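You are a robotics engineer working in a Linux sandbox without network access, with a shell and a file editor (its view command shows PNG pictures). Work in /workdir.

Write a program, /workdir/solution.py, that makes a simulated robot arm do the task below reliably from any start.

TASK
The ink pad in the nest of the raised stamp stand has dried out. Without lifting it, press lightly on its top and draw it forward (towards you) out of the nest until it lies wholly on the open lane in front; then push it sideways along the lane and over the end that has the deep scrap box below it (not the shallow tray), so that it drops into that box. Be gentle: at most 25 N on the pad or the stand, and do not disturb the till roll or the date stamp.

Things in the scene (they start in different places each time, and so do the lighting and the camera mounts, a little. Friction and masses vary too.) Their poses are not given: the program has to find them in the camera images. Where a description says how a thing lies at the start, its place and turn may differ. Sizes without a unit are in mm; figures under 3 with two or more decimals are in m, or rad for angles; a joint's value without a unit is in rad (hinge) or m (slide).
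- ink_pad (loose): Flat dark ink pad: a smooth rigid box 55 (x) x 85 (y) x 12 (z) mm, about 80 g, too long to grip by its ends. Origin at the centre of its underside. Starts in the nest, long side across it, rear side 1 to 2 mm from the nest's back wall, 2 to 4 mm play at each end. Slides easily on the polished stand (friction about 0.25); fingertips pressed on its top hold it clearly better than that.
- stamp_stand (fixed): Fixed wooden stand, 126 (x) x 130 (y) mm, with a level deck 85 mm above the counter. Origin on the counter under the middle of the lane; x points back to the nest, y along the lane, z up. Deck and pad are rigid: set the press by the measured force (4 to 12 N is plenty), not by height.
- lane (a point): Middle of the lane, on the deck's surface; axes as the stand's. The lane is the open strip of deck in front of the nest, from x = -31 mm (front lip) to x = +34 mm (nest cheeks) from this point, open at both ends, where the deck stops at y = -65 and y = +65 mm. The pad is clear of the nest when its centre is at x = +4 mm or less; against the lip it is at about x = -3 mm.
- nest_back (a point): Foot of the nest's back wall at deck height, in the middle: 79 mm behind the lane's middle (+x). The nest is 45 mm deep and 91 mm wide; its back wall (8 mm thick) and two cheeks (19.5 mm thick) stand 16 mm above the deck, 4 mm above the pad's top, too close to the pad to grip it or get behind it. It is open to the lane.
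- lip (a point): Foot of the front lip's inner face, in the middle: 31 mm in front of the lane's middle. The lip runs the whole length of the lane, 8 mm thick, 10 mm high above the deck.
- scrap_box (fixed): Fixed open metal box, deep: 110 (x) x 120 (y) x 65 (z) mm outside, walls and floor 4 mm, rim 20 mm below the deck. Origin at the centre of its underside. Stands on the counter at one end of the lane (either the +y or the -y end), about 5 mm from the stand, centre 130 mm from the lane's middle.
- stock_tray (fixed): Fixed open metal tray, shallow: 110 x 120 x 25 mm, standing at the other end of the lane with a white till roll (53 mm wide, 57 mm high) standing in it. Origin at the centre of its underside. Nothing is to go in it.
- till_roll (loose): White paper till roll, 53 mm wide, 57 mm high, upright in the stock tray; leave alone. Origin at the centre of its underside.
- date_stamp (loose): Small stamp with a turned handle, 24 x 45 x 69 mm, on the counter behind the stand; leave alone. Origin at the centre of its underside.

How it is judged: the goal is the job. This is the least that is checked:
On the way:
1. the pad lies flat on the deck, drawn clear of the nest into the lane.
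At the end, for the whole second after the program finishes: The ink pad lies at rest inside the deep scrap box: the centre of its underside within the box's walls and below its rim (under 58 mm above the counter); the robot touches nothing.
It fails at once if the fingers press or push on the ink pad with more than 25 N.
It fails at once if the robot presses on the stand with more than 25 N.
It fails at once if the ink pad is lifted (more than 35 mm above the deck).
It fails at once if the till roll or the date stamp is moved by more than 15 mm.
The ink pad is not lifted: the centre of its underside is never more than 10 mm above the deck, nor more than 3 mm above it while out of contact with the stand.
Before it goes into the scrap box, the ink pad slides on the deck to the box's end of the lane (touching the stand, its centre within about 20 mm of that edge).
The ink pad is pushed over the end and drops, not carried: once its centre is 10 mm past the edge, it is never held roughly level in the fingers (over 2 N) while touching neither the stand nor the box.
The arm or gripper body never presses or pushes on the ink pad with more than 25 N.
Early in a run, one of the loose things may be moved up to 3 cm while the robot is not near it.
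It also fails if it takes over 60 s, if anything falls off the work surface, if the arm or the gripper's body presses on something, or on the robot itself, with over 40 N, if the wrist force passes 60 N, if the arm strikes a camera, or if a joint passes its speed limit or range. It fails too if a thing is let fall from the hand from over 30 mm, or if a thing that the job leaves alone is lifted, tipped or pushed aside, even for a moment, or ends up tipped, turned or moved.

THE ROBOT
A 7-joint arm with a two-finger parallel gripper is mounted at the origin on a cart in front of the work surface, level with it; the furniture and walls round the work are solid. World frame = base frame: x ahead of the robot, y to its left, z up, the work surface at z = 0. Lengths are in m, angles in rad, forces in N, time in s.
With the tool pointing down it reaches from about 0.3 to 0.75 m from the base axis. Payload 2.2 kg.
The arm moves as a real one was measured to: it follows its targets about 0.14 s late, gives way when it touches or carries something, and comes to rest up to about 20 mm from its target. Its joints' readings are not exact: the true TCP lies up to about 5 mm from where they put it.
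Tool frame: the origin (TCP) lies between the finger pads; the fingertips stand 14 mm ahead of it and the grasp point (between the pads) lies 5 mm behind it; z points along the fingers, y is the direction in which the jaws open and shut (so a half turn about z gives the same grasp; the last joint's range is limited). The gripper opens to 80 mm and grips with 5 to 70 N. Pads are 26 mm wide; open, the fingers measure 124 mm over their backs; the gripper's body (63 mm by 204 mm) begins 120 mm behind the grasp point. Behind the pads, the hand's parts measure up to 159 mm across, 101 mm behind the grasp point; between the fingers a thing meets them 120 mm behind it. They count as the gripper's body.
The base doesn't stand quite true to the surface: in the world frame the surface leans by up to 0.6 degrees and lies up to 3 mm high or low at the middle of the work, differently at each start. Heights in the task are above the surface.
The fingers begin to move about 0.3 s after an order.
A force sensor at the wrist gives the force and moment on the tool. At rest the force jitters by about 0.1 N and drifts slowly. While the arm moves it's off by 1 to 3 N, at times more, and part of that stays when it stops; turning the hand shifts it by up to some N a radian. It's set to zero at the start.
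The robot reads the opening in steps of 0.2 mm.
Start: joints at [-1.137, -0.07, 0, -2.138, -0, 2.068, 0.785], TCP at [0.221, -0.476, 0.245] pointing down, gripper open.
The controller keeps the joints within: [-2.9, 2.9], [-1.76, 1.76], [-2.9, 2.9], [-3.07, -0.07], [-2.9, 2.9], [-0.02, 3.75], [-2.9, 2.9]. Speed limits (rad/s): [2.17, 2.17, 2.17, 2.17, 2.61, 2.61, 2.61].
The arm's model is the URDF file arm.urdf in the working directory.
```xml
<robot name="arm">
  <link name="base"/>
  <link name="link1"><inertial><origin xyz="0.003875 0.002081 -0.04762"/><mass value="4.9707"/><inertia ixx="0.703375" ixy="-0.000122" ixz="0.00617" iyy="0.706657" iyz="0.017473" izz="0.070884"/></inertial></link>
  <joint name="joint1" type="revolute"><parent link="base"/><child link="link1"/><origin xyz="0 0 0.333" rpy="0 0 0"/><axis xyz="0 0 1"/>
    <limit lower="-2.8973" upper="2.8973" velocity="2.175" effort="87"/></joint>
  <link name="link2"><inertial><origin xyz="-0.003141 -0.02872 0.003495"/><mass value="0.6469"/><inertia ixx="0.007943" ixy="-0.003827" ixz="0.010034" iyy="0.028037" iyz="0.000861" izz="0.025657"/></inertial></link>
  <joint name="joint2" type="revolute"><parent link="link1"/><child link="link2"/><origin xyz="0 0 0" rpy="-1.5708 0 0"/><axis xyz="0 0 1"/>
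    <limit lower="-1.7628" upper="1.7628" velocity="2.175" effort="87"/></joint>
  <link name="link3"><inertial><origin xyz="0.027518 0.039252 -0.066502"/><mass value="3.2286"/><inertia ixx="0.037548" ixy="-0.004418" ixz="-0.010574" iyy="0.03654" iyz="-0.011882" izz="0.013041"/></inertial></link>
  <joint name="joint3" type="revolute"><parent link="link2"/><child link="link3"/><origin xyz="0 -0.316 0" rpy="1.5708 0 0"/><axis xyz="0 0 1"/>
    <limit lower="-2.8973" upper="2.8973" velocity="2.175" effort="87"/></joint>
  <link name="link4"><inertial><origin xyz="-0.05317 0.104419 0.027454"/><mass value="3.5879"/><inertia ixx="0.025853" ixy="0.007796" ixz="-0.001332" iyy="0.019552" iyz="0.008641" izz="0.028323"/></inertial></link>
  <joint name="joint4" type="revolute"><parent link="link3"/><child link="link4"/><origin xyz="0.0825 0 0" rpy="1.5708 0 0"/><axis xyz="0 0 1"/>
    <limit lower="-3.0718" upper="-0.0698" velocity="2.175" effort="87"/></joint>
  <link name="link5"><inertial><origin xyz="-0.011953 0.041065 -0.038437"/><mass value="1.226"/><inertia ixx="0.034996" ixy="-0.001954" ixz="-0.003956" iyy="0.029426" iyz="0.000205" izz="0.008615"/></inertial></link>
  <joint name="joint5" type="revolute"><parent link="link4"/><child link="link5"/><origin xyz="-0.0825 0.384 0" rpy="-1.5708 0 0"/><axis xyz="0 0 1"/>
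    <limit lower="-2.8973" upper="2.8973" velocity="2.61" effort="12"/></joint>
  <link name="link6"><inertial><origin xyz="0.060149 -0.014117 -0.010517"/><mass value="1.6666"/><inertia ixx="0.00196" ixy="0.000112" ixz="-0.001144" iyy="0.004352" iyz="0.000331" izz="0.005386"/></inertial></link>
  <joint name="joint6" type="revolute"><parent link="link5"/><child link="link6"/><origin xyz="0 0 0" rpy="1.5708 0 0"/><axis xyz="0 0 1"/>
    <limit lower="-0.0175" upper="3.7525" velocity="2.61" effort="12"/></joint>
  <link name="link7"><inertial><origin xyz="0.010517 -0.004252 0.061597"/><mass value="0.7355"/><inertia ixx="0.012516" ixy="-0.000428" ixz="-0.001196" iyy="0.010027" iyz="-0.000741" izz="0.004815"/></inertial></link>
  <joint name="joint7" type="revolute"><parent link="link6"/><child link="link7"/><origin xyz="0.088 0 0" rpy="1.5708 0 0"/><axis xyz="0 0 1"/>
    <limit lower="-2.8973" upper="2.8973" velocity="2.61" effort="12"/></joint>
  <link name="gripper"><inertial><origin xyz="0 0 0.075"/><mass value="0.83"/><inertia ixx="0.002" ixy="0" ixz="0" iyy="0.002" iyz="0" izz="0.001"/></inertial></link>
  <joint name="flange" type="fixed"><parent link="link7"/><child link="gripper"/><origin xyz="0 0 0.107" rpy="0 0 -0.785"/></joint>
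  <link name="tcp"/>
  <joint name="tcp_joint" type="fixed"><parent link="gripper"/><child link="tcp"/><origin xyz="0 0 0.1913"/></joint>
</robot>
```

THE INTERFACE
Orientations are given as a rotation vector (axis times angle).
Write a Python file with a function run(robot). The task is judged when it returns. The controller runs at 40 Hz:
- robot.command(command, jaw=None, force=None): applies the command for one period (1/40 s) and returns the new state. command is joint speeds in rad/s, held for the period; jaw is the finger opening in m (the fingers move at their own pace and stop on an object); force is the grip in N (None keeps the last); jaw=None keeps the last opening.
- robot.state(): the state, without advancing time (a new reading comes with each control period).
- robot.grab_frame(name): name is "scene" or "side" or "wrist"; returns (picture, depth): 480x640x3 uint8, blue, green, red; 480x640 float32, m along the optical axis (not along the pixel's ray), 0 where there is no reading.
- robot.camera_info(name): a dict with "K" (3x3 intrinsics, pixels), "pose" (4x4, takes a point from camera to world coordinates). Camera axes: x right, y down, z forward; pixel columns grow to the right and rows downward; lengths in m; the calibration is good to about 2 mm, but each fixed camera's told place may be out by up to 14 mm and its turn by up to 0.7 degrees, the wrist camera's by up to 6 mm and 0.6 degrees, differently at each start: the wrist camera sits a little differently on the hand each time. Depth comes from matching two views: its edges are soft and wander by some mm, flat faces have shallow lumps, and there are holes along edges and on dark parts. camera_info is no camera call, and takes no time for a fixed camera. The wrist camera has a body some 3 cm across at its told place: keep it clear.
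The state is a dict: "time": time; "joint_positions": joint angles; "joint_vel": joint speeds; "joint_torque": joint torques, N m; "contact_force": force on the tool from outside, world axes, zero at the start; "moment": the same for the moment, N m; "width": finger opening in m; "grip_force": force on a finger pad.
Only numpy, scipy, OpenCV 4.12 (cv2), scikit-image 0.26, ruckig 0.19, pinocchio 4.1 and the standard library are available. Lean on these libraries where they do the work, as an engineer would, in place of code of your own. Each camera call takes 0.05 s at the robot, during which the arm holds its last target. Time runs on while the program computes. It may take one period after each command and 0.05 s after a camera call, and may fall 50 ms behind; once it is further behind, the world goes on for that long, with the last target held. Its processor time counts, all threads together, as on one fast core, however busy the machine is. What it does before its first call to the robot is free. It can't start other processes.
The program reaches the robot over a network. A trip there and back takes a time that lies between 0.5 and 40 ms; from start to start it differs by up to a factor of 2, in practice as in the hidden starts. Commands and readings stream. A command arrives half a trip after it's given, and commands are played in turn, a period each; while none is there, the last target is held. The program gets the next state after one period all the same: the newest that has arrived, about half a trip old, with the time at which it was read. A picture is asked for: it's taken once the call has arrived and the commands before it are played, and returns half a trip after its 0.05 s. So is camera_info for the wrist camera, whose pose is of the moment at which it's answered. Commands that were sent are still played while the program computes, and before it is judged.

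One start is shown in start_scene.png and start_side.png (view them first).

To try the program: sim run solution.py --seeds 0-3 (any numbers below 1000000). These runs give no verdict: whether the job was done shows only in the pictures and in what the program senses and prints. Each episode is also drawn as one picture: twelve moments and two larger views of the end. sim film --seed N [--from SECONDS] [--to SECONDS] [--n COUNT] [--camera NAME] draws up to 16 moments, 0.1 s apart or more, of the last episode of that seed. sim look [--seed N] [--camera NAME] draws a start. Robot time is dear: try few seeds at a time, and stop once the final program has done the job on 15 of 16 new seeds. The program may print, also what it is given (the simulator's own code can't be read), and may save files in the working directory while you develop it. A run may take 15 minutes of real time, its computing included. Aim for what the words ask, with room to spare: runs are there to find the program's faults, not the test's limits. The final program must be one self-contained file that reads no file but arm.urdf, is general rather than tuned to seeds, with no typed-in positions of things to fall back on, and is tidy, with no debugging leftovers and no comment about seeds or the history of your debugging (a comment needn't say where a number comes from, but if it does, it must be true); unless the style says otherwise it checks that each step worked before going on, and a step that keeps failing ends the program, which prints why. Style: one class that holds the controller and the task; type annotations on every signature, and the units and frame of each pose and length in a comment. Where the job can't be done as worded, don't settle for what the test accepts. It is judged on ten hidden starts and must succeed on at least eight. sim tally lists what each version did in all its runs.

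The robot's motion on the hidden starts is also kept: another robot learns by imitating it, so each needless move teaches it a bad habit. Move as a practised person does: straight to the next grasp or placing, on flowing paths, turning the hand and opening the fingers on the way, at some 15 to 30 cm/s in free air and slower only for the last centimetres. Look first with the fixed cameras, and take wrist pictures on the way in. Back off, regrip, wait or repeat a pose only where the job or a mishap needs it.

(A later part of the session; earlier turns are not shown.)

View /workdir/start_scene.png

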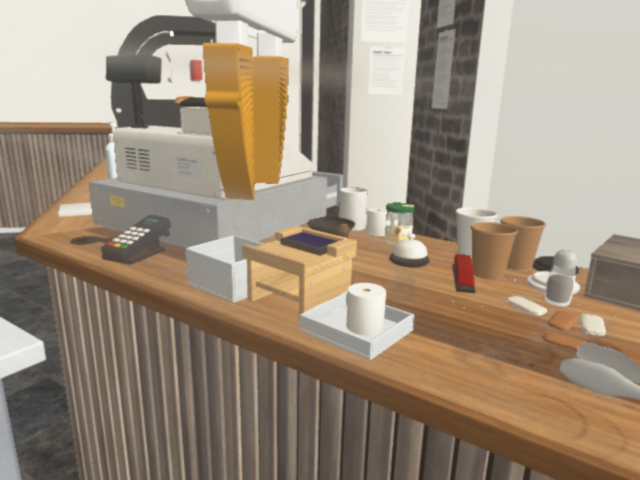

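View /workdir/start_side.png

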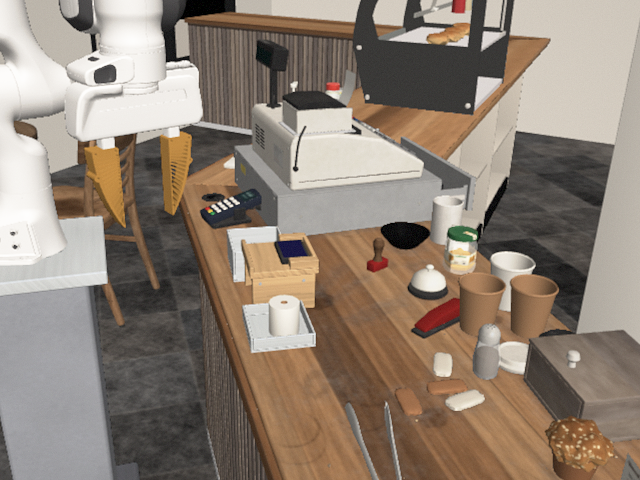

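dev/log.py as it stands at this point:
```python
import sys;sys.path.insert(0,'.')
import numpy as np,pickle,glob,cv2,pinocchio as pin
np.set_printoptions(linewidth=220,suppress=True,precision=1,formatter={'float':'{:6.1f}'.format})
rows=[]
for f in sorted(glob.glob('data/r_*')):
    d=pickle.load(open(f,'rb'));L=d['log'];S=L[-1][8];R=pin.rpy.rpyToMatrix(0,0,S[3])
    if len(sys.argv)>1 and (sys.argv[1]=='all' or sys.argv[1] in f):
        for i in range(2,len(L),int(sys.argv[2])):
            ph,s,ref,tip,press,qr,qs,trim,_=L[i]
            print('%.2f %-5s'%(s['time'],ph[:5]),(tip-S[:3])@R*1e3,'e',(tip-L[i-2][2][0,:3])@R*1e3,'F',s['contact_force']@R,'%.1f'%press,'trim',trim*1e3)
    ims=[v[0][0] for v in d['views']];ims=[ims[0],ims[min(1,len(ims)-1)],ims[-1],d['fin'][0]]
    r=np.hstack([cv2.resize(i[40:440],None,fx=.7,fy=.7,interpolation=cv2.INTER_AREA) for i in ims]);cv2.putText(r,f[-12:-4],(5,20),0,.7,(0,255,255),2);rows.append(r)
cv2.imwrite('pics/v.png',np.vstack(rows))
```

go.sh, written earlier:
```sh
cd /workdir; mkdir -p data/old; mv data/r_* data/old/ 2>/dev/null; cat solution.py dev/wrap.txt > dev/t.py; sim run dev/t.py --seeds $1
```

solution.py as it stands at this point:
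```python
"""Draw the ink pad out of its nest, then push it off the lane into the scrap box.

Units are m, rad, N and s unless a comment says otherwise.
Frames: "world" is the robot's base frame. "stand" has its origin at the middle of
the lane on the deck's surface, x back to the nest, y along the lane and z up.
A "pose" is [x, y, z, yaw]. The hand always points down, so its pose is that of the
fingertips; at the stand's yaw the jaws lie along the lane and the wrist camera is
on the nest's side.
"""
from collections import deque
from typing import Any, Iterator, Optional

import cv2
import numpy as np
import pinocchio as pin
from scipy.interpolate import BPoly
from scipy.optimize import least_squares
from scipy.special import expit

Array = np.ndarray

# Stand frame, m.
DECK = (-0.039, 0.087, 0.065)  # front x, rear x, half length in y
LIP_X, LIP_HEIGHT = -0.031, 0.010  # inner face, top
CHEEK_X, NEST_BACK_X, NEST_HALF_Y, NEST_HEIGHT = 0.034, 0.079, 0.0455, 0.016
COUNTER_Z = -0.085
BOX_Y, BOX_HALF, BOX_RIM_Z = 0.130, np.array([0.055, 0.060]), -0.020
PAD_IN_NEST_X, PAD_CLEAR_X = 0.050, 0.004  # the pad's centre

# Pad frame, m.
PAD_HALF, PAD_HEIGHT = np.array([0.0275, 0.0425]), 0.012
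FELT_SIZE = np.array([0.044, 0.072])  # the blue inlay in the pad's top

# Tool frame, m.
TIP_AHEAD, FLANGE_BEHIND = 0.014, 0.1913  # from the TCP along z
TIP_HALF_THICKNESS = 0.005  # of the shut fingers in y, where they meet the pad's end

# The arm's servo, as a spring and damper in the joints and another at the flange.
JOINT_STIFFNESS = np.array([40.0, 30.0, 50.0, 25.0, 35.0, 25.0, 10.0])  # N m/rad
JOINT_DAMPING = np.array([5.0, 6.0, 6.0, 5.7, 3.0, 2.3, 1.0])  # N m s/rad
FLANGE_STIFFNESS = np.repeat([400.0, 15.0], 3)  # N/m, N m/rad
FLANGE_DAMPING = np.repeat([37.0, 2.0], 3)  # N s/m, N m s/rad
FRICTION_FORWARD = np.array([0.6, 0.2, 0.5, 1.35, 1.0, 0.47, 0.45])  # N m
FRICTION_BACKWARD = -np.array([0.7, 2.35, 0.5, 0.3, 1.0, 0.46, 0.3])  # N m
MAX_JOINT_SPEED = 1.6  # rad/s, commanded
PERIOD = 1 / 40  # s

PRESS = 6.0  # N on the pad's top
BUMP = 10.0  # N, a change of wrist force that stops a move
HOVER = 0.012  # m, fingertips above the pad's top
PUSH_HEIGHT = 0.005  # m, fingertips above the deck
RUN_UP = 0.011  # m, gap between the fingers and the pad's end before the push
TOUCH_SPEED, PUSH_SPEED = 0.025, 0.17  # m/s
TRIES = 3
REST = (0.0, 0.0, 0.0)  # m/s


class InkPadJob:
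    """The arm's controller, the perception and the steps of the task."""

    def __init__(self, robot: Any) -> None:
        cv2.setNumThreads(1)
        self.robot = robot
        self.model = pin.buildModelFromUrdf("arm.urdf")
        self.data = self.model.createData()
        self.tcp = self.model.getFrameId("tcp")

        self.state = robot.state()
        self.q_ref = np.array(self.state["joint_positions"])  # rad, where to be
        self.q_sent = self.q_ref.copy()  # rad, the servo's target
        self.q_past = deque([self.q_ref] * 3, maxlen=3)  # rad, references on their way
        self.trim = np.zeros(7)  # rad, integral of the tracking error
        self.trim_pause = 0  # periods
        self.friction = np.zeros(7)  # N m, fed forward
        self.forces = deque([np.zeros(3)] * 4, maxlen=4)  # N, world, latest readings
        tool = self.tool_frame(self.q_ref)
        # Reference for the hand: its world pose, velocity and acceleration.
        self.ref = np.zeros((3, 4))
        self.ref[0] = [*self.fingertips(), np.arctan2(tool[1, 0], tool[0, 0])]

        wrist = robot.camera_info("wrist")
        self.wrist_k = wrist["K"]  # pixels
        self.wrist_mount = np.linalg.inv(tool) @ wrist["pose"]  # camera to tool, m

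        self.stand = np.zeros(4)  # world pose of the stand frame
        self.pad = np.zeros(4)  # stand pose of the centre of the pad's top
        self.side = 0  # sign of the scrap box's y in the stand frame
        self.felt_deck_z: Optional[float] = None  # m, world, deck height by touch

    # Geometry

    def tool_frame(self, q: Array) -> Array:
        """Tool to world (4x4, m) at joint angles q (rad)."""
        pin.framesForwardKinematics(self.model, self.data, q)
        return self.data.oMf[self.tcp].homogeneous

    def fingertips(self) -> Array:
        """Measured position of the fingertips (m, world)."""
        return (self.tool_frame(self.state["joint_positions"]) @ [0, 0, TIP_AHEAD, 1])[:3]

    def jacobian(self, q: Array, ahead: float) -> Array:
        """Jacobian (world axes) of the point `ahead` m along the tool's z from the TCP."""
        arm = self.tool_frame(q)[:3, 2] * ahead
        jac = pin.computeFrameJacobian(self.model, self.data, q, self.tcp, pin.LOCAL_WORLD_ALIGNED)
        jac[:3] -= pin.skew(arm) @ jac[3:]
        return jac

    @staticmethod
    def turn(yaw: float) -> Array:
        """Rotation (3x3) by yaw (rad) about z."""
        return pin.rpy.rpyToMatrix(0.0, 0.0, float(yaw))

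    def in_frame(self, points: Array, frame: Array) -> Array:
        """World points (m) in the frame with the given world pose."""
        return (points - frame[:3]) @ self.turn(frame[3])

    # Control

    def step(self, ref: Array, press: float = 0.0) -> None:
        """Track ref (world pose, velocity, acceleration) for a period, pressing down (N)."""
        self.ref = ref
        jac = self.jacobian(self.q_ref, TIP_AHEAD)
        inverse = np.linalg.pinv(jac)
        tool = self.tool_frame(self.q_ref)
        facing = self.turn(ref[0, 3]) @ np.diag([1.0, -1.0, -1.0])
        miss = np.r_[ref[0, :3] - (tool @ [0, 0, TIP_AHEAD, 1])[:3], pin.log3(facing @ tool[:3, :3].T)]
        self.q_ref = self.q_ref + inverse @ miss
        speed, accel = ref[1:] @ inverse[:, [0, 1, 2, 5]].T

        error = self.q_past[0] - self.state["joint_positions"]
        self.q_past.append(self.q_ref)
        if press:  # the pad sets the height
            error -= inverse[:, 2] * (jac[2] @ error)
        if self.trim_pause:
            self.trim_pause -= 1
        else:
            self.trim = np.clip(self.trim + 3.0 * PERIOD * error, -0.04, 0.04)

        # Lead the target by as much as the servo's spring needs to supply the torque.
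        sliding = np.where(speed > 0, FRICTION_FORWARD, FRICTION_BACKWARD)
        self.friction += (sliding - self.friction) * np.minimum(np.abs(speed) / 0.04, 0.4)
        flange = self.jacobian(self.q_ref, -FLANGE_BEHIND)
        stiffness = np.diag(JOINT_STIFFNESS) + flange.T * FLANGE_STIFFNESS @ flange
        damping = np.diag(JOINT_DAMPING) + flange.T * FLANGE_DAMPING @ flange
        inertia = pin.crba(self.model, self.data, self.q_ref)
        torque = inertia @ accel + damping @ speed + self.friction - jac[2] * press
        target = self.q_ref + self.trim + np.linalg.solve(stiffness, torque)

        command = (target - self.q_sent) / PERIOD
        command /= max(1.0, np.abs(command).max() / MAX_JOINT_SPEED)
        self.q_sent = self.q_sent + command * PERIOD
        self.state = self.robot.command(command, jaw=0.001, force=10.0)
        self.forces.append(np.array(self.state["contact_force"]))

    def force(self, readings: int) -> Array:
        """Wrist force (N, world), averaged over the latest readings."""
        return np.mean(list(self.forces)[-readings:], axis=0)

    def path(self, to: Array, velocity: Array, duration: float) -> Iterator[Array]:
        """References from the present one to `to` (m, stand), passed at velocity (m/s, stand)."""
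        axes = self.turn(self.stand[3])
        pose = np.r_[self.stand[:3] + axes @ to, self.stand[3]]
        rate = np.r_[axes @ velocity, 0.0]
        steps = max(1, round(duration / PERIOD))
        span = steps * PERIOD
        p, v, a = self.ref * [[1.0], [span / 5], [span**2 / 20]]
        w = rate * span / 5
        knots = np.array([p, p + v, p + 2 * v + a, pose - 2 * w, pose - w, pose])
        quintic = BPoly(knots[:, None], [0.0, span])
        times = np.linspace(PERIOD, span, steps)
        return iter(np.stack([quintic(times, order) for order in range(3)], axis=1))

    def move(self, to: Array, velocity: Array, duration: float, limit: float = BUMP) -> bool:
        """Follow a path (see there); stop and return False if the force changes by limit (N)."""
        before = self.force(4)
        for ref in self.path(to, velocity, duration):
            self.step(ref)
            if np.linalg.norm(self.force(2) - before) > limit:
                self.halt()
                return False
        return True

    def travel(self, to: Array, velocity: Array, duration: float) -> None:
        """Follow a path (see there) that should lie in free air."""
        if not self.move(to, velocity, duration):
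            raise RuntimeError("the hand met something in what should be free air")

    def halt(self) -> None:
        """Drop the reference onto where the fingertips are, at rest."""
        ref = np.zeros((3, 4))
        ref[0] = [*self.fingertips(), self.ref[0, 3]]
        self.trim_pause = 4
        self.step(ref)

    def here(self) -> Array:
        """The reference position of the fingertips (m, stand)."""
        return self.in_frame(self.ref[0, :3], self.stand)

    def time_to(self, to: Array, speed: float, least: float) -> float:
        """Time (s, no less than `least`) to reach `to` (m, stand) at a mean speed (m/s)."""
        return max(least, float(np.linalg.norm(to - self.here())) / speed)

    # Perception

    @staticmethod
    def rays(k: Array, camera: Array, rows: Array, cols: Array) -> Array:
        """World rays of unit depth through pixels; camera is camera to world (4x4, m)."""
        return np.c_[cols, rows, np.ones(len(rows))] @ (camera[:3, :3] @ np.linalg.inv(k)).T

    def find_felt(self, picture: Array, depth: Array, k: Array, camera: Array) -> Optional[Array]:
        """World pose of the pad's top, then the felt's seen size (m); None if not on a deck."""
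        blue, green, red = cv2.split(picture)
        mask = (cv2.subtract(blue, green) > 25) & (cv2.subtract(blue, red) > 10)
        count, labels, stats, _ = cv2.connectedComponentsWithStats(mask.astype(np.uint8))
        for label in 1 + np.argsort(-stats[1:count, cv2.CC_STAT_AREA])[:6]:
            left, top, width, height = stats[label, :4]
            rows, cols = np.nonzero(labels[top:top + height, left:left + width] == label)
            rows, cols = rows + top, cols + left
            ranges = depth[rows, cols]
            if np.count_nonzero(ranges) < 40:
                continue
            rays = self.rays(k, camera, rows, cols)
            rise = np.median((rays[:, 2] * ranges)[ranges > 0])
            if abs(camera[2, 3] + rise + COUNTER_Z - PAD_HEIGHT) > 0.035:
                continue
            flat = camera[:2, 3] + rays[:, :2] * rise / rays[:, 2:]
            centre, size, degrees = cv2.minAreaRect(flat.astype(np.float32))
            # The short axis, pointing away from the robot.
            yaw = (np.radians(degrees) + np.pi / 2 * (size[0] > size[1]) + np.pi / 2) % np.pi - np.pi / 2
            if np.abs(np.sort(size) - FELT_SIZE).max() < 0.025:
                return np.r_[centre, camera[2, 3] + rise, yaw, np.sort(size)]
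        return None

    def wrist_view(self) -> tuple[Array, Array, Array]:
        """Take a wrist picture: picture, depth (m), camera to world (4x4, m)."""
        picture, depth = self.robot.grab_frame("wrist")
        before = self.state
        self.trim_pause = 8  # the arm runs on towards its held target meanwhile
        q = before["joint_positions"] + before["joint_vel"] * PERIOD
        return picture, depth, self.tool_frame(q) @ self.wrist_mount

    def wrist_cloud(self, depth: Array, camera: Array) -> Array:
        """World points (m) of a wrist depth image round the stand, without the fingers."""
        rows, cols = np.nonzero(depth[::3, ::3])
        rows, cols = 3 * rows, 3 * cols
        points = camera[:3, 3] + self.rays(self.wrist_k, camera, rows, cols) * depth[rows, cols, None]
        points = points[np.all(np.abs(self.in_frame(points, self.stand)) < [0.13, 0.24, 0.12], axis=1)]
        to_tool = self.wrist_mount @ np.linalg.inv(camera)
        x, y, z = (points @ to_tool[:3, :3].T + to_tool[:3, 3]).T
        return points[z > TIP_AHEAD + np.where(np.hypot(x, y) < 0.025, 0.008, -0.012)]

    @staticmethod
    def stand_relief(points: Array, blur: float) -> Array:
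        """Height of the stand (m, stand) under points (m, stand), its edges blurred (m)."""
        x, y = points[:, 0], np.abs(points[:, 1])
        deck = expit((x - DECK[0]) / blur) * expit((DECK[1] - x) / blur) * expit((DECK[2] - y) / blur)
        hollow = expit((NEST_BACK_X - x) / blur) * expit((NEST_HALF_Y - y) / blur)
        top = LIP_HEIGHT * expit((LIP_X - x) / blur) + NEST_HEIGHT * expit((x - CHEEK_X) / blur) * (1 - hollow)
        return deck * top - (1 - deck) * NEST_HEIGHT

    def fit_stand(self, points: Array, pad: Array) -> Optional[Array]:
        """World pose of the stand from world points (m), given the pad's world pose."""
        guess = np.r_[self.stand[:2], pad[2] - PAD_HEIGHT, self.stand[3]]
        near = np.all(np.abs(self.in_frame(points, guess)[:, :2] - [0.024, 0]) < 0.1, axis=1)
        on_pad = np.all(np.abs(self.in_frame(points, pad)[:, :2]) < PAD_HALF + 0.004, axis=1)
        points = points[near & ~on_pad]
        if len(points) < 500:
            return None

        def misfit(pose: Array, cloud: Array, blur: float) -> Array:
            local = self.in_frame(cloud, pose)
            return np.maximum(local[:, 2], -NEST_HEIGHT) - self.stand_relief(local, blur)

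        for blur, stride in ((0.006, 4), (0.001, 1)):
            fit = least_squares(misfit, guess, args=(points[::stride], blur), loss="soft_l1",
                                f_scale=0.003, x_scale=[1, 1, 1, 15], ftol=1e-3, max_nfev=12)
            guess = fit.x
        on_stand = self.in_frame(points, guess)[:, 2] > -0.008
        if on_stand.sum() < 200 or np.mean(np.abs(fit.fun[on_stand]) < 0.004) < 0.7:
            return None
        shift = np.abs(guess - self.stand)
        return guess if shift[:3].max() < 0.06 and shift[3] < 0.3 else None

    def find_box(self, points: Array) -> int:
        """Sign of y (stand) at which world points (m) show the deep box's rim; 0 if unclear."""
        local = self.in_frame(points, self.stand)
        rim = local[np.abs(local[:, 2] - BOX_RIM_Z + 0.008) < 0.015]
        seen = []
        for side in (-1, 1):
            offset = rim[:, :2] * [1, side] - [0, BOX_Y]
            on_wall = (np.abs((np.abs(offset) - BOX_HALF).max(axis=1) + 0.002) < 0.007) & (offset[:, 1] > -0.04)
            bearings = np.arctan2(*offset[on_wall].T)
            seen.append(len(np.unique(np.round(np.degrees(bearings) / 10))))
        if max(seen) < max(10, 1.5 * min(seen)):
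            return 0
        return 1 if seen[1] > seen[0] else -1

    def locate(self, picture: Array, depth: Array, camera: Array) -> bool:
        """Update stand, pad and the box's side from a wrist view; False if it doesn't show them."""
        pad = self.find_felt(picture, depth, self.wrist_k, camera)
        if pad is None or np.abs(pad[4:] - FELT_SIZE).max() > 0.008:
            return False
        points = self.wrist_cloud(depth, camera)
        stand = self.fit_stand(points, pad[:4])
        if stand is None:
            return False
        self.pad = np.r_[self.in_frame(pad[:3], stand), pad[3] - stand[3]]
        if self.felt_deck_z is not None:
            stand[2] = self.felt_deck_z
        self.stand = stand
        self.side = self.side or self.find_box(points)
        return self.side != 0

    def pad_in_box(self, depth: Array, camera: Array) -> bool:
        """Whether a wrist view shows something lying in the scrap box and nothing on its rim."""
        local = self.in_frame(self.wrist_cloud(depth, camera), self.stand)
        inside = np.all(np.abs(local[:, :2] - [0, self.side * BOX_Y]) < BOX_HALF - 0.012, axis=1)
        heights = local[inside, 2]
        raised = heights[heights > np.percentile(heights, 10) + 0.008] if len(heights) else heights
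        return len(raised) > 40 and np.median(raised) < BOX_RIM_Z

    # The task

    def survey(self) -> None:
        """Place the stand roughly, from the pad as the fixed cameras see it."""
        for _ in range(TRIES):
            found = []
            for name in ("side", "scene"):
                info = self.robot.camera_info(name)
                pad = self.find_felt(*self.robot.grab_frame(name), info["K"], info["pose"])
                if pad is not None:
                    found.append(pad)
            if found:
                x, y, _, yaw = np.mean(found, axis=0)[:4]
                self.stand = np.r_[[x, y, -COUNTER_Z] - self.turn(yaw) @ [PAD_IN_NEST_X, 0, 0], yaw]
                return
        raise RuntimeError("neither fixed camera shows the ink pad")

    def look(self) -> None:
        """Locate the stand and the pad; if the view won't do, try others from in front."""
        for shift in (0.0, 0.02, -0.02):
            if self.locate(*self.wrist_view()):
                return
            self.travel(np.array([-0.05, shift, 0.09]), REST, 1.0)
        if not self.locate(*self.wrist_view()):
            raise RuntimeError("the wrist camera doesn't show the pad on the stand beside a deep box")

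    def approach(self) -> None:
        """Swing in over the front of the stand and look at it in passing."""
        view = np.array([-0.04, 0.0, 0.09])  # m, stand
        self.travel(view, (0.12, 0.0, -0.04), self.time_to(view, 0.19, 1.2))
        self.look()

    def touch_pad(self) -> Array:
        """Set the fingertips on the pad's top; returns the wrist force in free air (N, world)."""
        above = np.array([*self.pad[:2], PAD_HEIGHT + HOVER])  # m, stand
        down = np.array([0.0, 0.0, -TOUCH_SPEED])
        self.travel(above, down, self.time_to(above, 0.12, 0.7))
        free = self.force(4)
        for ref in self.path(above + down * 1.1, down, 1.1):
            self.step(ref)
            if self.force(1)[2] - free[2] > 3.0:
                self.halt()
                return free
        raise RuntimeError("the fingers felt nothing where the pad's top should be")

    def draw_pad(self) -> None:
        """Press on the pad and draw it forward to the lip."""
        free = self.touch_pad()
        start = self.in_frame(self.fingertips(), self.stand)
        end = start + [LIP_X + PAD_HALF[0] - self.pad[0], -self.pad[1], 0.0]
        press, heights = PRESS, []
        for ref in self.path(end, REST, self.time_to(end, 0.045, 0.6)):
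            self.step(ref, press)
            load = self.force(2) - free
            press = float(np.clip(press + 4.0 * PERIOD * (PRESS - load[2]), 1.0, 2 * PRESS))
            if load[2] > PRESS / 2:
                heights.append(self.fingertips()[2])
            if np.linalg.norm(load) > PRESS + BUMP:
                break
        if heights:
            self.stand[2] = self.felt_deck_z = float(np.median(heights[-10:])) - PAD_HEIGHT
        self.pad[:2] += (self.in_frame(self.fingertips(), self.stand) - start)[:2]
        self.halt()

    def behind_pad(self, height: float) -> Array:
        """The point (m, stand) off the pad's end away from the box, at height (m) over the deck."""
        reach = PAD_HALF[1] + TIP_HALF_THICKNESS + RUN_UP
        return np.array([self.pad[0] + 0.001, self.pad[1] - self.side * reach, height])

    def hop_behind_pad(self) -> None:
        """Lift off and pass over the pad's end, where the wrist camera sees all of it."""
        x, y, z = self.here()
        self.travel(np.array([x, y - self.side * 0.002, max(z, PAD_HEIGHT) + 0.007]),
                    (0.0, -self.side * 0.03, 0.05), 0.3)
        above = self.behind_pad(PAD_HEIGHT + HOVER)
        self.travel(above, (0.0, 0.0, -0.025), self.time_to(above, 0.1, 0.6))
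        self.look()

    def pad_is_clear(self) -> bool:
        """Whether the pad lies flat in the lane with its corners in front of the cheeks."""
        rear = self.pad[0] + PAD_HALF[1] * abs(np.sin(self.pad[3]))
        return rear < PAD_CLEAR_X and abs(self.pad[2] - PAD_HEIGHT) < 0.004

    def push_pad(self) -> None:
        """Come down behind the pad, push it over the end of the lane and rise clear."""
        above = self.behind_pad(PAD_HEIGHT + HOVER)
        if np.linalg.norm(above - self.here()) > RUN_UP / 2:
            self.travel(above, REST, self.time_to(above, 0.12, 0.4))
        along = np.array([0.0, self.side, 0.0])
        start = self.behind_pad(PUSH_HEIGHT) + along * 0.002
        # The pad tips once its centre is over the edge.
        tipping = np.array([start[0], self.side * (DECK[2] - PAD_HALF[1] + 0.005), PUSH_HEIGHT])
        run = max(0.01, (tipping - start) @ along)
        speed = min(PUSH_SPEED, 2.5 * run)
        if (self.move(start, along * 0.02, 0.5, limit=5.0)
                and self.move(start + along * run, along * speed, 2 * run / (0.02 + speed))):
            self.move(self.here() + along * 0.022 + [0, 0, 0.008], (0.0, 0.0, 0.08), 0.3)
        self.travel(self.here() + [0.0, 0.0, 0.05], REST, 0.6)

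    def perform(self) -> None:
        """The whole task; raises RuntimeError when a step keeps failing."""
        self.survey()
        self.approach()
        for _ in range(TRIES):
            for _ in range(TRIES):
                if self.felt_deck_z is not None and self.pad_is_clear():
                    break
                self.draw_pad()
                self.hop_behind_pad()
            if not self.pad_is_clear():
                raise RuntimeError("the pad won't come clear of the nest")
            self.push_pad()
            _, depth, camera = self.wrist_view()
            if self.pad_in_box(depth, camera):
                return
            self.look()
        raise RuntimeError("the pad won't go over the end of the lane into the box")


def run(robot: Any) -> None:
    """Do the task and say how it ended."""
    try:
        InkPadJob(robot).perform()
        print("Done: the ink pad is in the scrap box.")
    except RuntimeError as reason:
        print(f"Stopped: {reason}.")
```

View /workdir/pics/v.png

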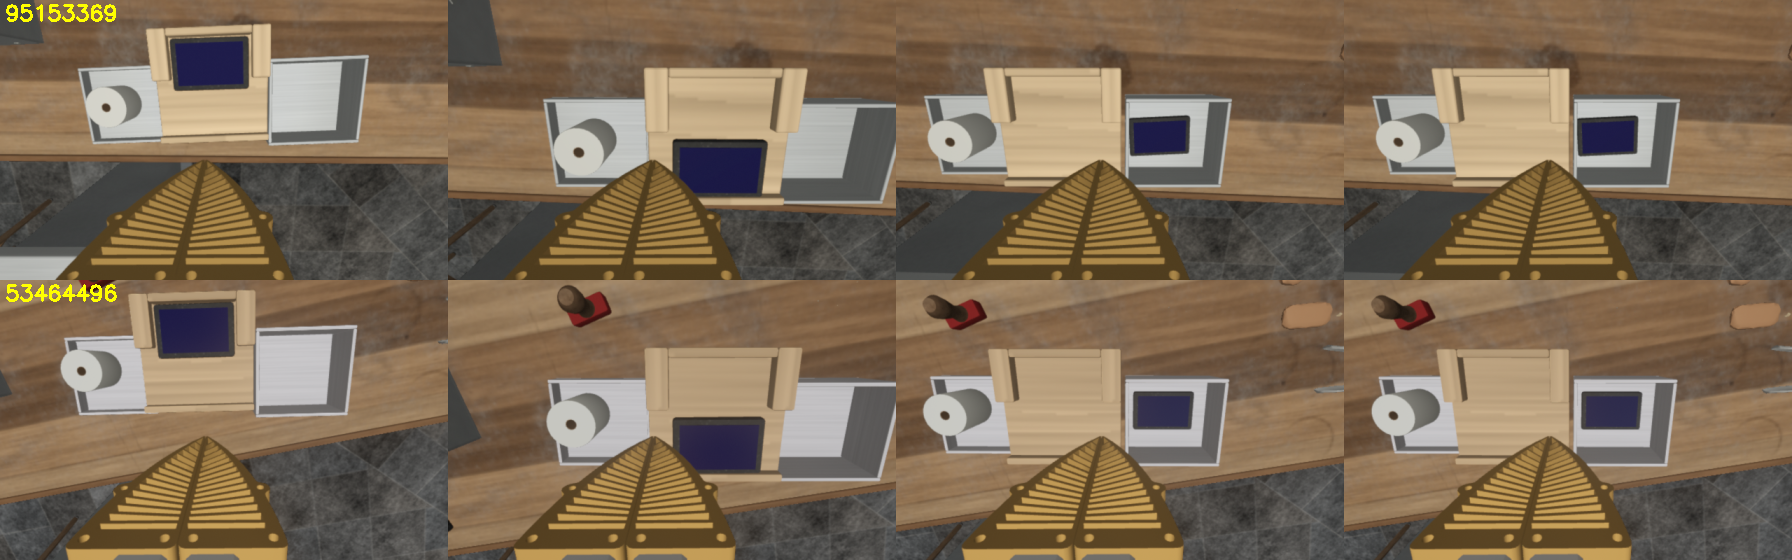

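```bash
cd /workdir; python3 - <<'E'
s=open('solution.py').read()
def rep(a,b):
    global s
    assert s.count(a)==1,a
    s=s.replace(a,b)
rep("deque([self.q_ref] * 3, maxlen=3)","deque([self.q_ref] * 2, maxlen=2)")
rep("""        before = self.state
        self.trim_pause = 8  # the arm runs on towards its held target meanwhile
        q = before["joint_positions"] + before["joint_vel"] * PERIOD
        return picture, depth, self.tool_frame(q) @ self.wrist_mount
""","""        self.trim_pause = 8  # the arm runs on towards its held target meanwhile
        return picture, depth, self.tool_frame(self.state["joint_positions"]) @ self.wrist_mount
""")
rep("BUMP = 10.0  # N, a change of wrist force that stops a move","BUMP, LIGHT_BUMP = 12.0, 6.0  # N, changes of wrist force that stop a move")
rep("limit=5.0","LIGHT_BUMP")
rep("""    def travel(self, to: Array, velocity: Array, duration: float) -> None:
        \"\"\"Follow a path (see there) that should lie in free air.\"\"\"
        if not self.move(to, velocity, duration):
            raise RuntimeError("the hand met something in what should be free air")
""","""    def travel(self, to: Array, velocity: ArrayLike, duration: float, limit: float = BUMP) -> None:
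        \"\"\"Like move, on a path that should lie in free air.\"\"\"
        if not self.move(to, velocity, duration, limit):
            raise RuntimeError("the hand met something in what should be free air")

    def withdraw(self, to: Array, velocity: ArrayLike, duration: float) -> None:
        \"\"\"Like move, on a path that leads out of contact, so that the force may change.\"\"\"
        for ref in self.path(to, velocity, duration):
            self.step(ref)
""")
s=s.replace("velocity: Array,","velocity: ArrayLike,")
rep("from scipy.interpolate","from numpy.typing import ArrayLike\nfrom scipy.interpolate")
rep("""        self.travel(view, (0.12, 0.0, -0.04), self.time_to(view, 0.19, 1.2))""","""        # Turning the hand shifts the force reading, hence the wider limit.
        self.travel(view, (0.12, 0.0, -0.04), self.time_to(view, 0.19, 1.2), 1.5 * BUMP)""")
rep("""        self.travel(np.array([x, y - self.side * 0.002, max(z, PAD_HEIGHT) + 0.007]),
                    (0.0""","""        self.withdraw(np.array([x, y - self.side * 0.002, max(z, PAD_HEIGHT) + 0.007]),
                      (0.0""")
rep("self.travel(self.here() + [0.0, 0.0, 0.05], REST, 0.6)","self.withdraw(self.here() + [0.0, 0.0, 0.05], REST, 0.5)")
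rep("shows something lying in the scrap box and nothing on its rim.","shows something lying in the scrap box, below its rim.")
s=s.replace("felt_deck_z","touched_deck_z")
open('solution.py','w').write(s)
E
cat > dev/sum.py <<'E'
import numpy as np,pickle,glob,pinocchio as pin
for f in sorted(glob.glob('data/r_*')):
    d=pickle.load(open(f,'rb'));L=d['log'];S=L[-1][8];R=pin.rpy.rpyToMatrix(0,0,S[3])
    ph=np.array([l[0] for l in L]);P=np.array([(l[3]-S[:3])@R for l in L])*1e3;F=np.array([l[1]['contact_force']@R for l in L]);t=np.array([l[1]['time'] for l in L])
    dr=ph=='draw_pad';to=ph=='touch_pad';pu=(ph=='push_pad')&(abs(P[:,1])<40);f0=F[to][-8:-3].mean(0)
    v=np.linalg.norm(P[2:]-P[:-2],axis=1)/(t[2:]-t[:-2])
    print(f[-12:-4],'T %.1f vmax %.0f'%(t[-1],v.max()),'land',P[dr][0].round(1),'press %.1f..%.1f'%((F[dr][5:-2,2]-f0[2]).min(),(F[dr][:,2]-f0[2]).max()),'push z %.1f..%.1f'%(P[pu,2].min(),P[pu,2].max()),'pushF %.1f'%np.linalg.norm(F[ph=='push_pad']-f0,axis=1).max(),'apprF %.1f'%np.linalg.norm(F[ph=='approach'],axis=1).max(),'slow %.2f'%(((P[to,2]<P[dr][0,2]+30)&(np.r_[0,v,0][to]<35)).sum()/40))
E
bash dev/go.sh 5-10; python3 dev/log.py; python3 dev/sum.py
```

View /workdir/pics/v.png

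```text
seed 5: ran (9.54 s, 0.06 s of it while the program computed)
  peaks (forces smoothed over 0.04 s; joint_speed as a share of its limit): {'wrist_N': 7.04, 'joint_speed': 0.37}
  printed:
    locate True t=1.41 stand [ 500.3 -406.2   85.    -5.2] d [10.7 -4.5  0.   0.2] pad [49.2 -0.  12.3 -0.3] 1 33ms
    locate True t=5.11 stand [ 500.3 -405.5   84.8   -5.3] d [ 0.   0.6  0.  -0.1] pad [-3.6 -0.3 12.1  0.2] 1 27ms
    Done
    62437149
seed 6: ran (9.48 s)
  peaks (forces smoothed over 0.04 s; joint_speed as a share of its limit): {'wrist_N': 6.94, 'joint_speed': 0.45}
  printed:
    locate True t=1.30 stand [ 461.8 -411.8   94.3   -2.2] d [-2.7 -7.9  9.3  0.7] pad [49.4  0.6 12.1 -0.2] 1 20ms
    locate True t=5.08 stand [ 461.7 -411.2   89.2   -2.5] d [-0.1  0.7  0.  -0.3] pad [-3.9 -0.6 12.6 -0.2] 1 32ms
    Done
    94321760
seed 7: ran (9.58 s)
  peaks (forces smoothed over 0.04 s; joint_speed as a share of its limit): {'wrist_N': 7.18, 'joint_speed': 0.32}
  printed:
    locate True t=1.43 stand [ 498.4 -385.8   89.8   -6.2] d [10.7  0.2  4.8  2.3] pad [49.6  0.5 12.3  0. ] -1 22ms
    locate True t=5.21 stand [ 499.6 -385.9   87.    -5.9] d [ 1.2 -0.2  0.   0.2] pad [-3.9 -0.4 12.2  0.3] -1 24ms
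    Done
    41065958
seed 8: ran (9.58 s)
  peaks (forces smoothed over 0.04 s; joint_speed as a share of its limit): {'wrist_N': 7.11, 'joint_speed': 0.45}
  printed:
    locate True t=1.51 stand [ 454.9 -290.7   88.7    7.2] d [-3.8 10.   3.7 -1.2] pad [49.8  0.4 12.2  1. ] 1 20ms
    locate True t=5.21 stand [ 454.9 -289.4   85.9    7.5] d [-0.   1.3  0.   0.3] pad [-3.4 -0.3 12.4 -0.2] 1 24ms
    Done
    10170552
seed 9: ran (9.76 s)
  peaks (forces smoothed over 0.04 s; joint_speed as a share of its limit): {'wrist_N': 7.34, 'joint_speed': 0.44}
  printed:
    locate True t=1.48 stand [ 485.4 -345.9   89.1    7.5] d [ 11.  -11.4   4.1   1.6] pad [52.3 -1.8 12.5  0.2] 1 16ms
    locate True t=5.40 stand [ 484.4 -344.9   85.8    7.5] d [-1.   1.1  0.  -0. ] pad [-4.5  3.3 12.1  0.2] 1 24ms
    Done
    06065352
seed 10: ran (9.56 s)
  peaks (forces smoothed over 0.04 s; joint_speed as a share of its limit): {'wrist_N': 7.14, 'joint_speed': 0.23}
  printed:
    locate True t=1.58 stand [ 503.3 -352.    86.1   -8.1] d [3.5 4.  1.1 4.4] pad [49.9 -0.4 12.2 -0.2] -1 20ms
    locate True t=5.18 stand [ 503.8 -352.3   88.    -8. ] d [ 0.5 -0.3  0.   0.1] pad [-3.8 -0.8 12.5 -0.2] -1 20ms
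    Done
    03033910
seed 5 drawn, picture: /workdir/pics/film_16_5.png
seed 6 drawn, picture: /workdir/pics/film_16_6.png
seed 7 drawn, picture: /workdir/pics/film_16_7.png
seed 8 drawn, picture: /workdir/pics/film_16_8.png
seed 9 drawn, picture: /workdir/pics/film_16_9.png
seed 10 drawn, picture: /workdir/pics/film_16_10.png
6 run
62437149 T 7.3 vmax 312 land [48.3  0.  12.3] press 4.8..7.3 push z 5.3..6.4 pushF 2.0 apprF 3.1 slow 0.62
94321760 T 7.3 vmax 299 land [48.8  0.4 11.8] press 4.5..7.1 push z 5.0..6.4 pushF 2.2 apprF 4.3 slow 0.80
41065958 T 7.4 vmax 309 land [47.7  1.1 12.6] press 4.9..7.3 push z 5.0..5.6 pushF 2.1 apprF 3.2 slow 0.72
10170552 T 7.4 vmax 310 land [49.5 -0.4 12. ] press 4.9..7.7 push z 5.2..6.2 pushF 2.3 apprF 7.5 slow 0.72
03033910 T 7.4 vmax 308 land [49.  1. 12.] press 4.5..7.6 push z 5.2..5.6 pushF 1.8 apprF 2.4 slow 0.57
06065352 T 7.6 vmax 303 land [52.3 -2.8 12. ] press 4.9..7.3 push z 5.6..6.9 pushF 2.0 apprF 4.1 slow 0.78
```

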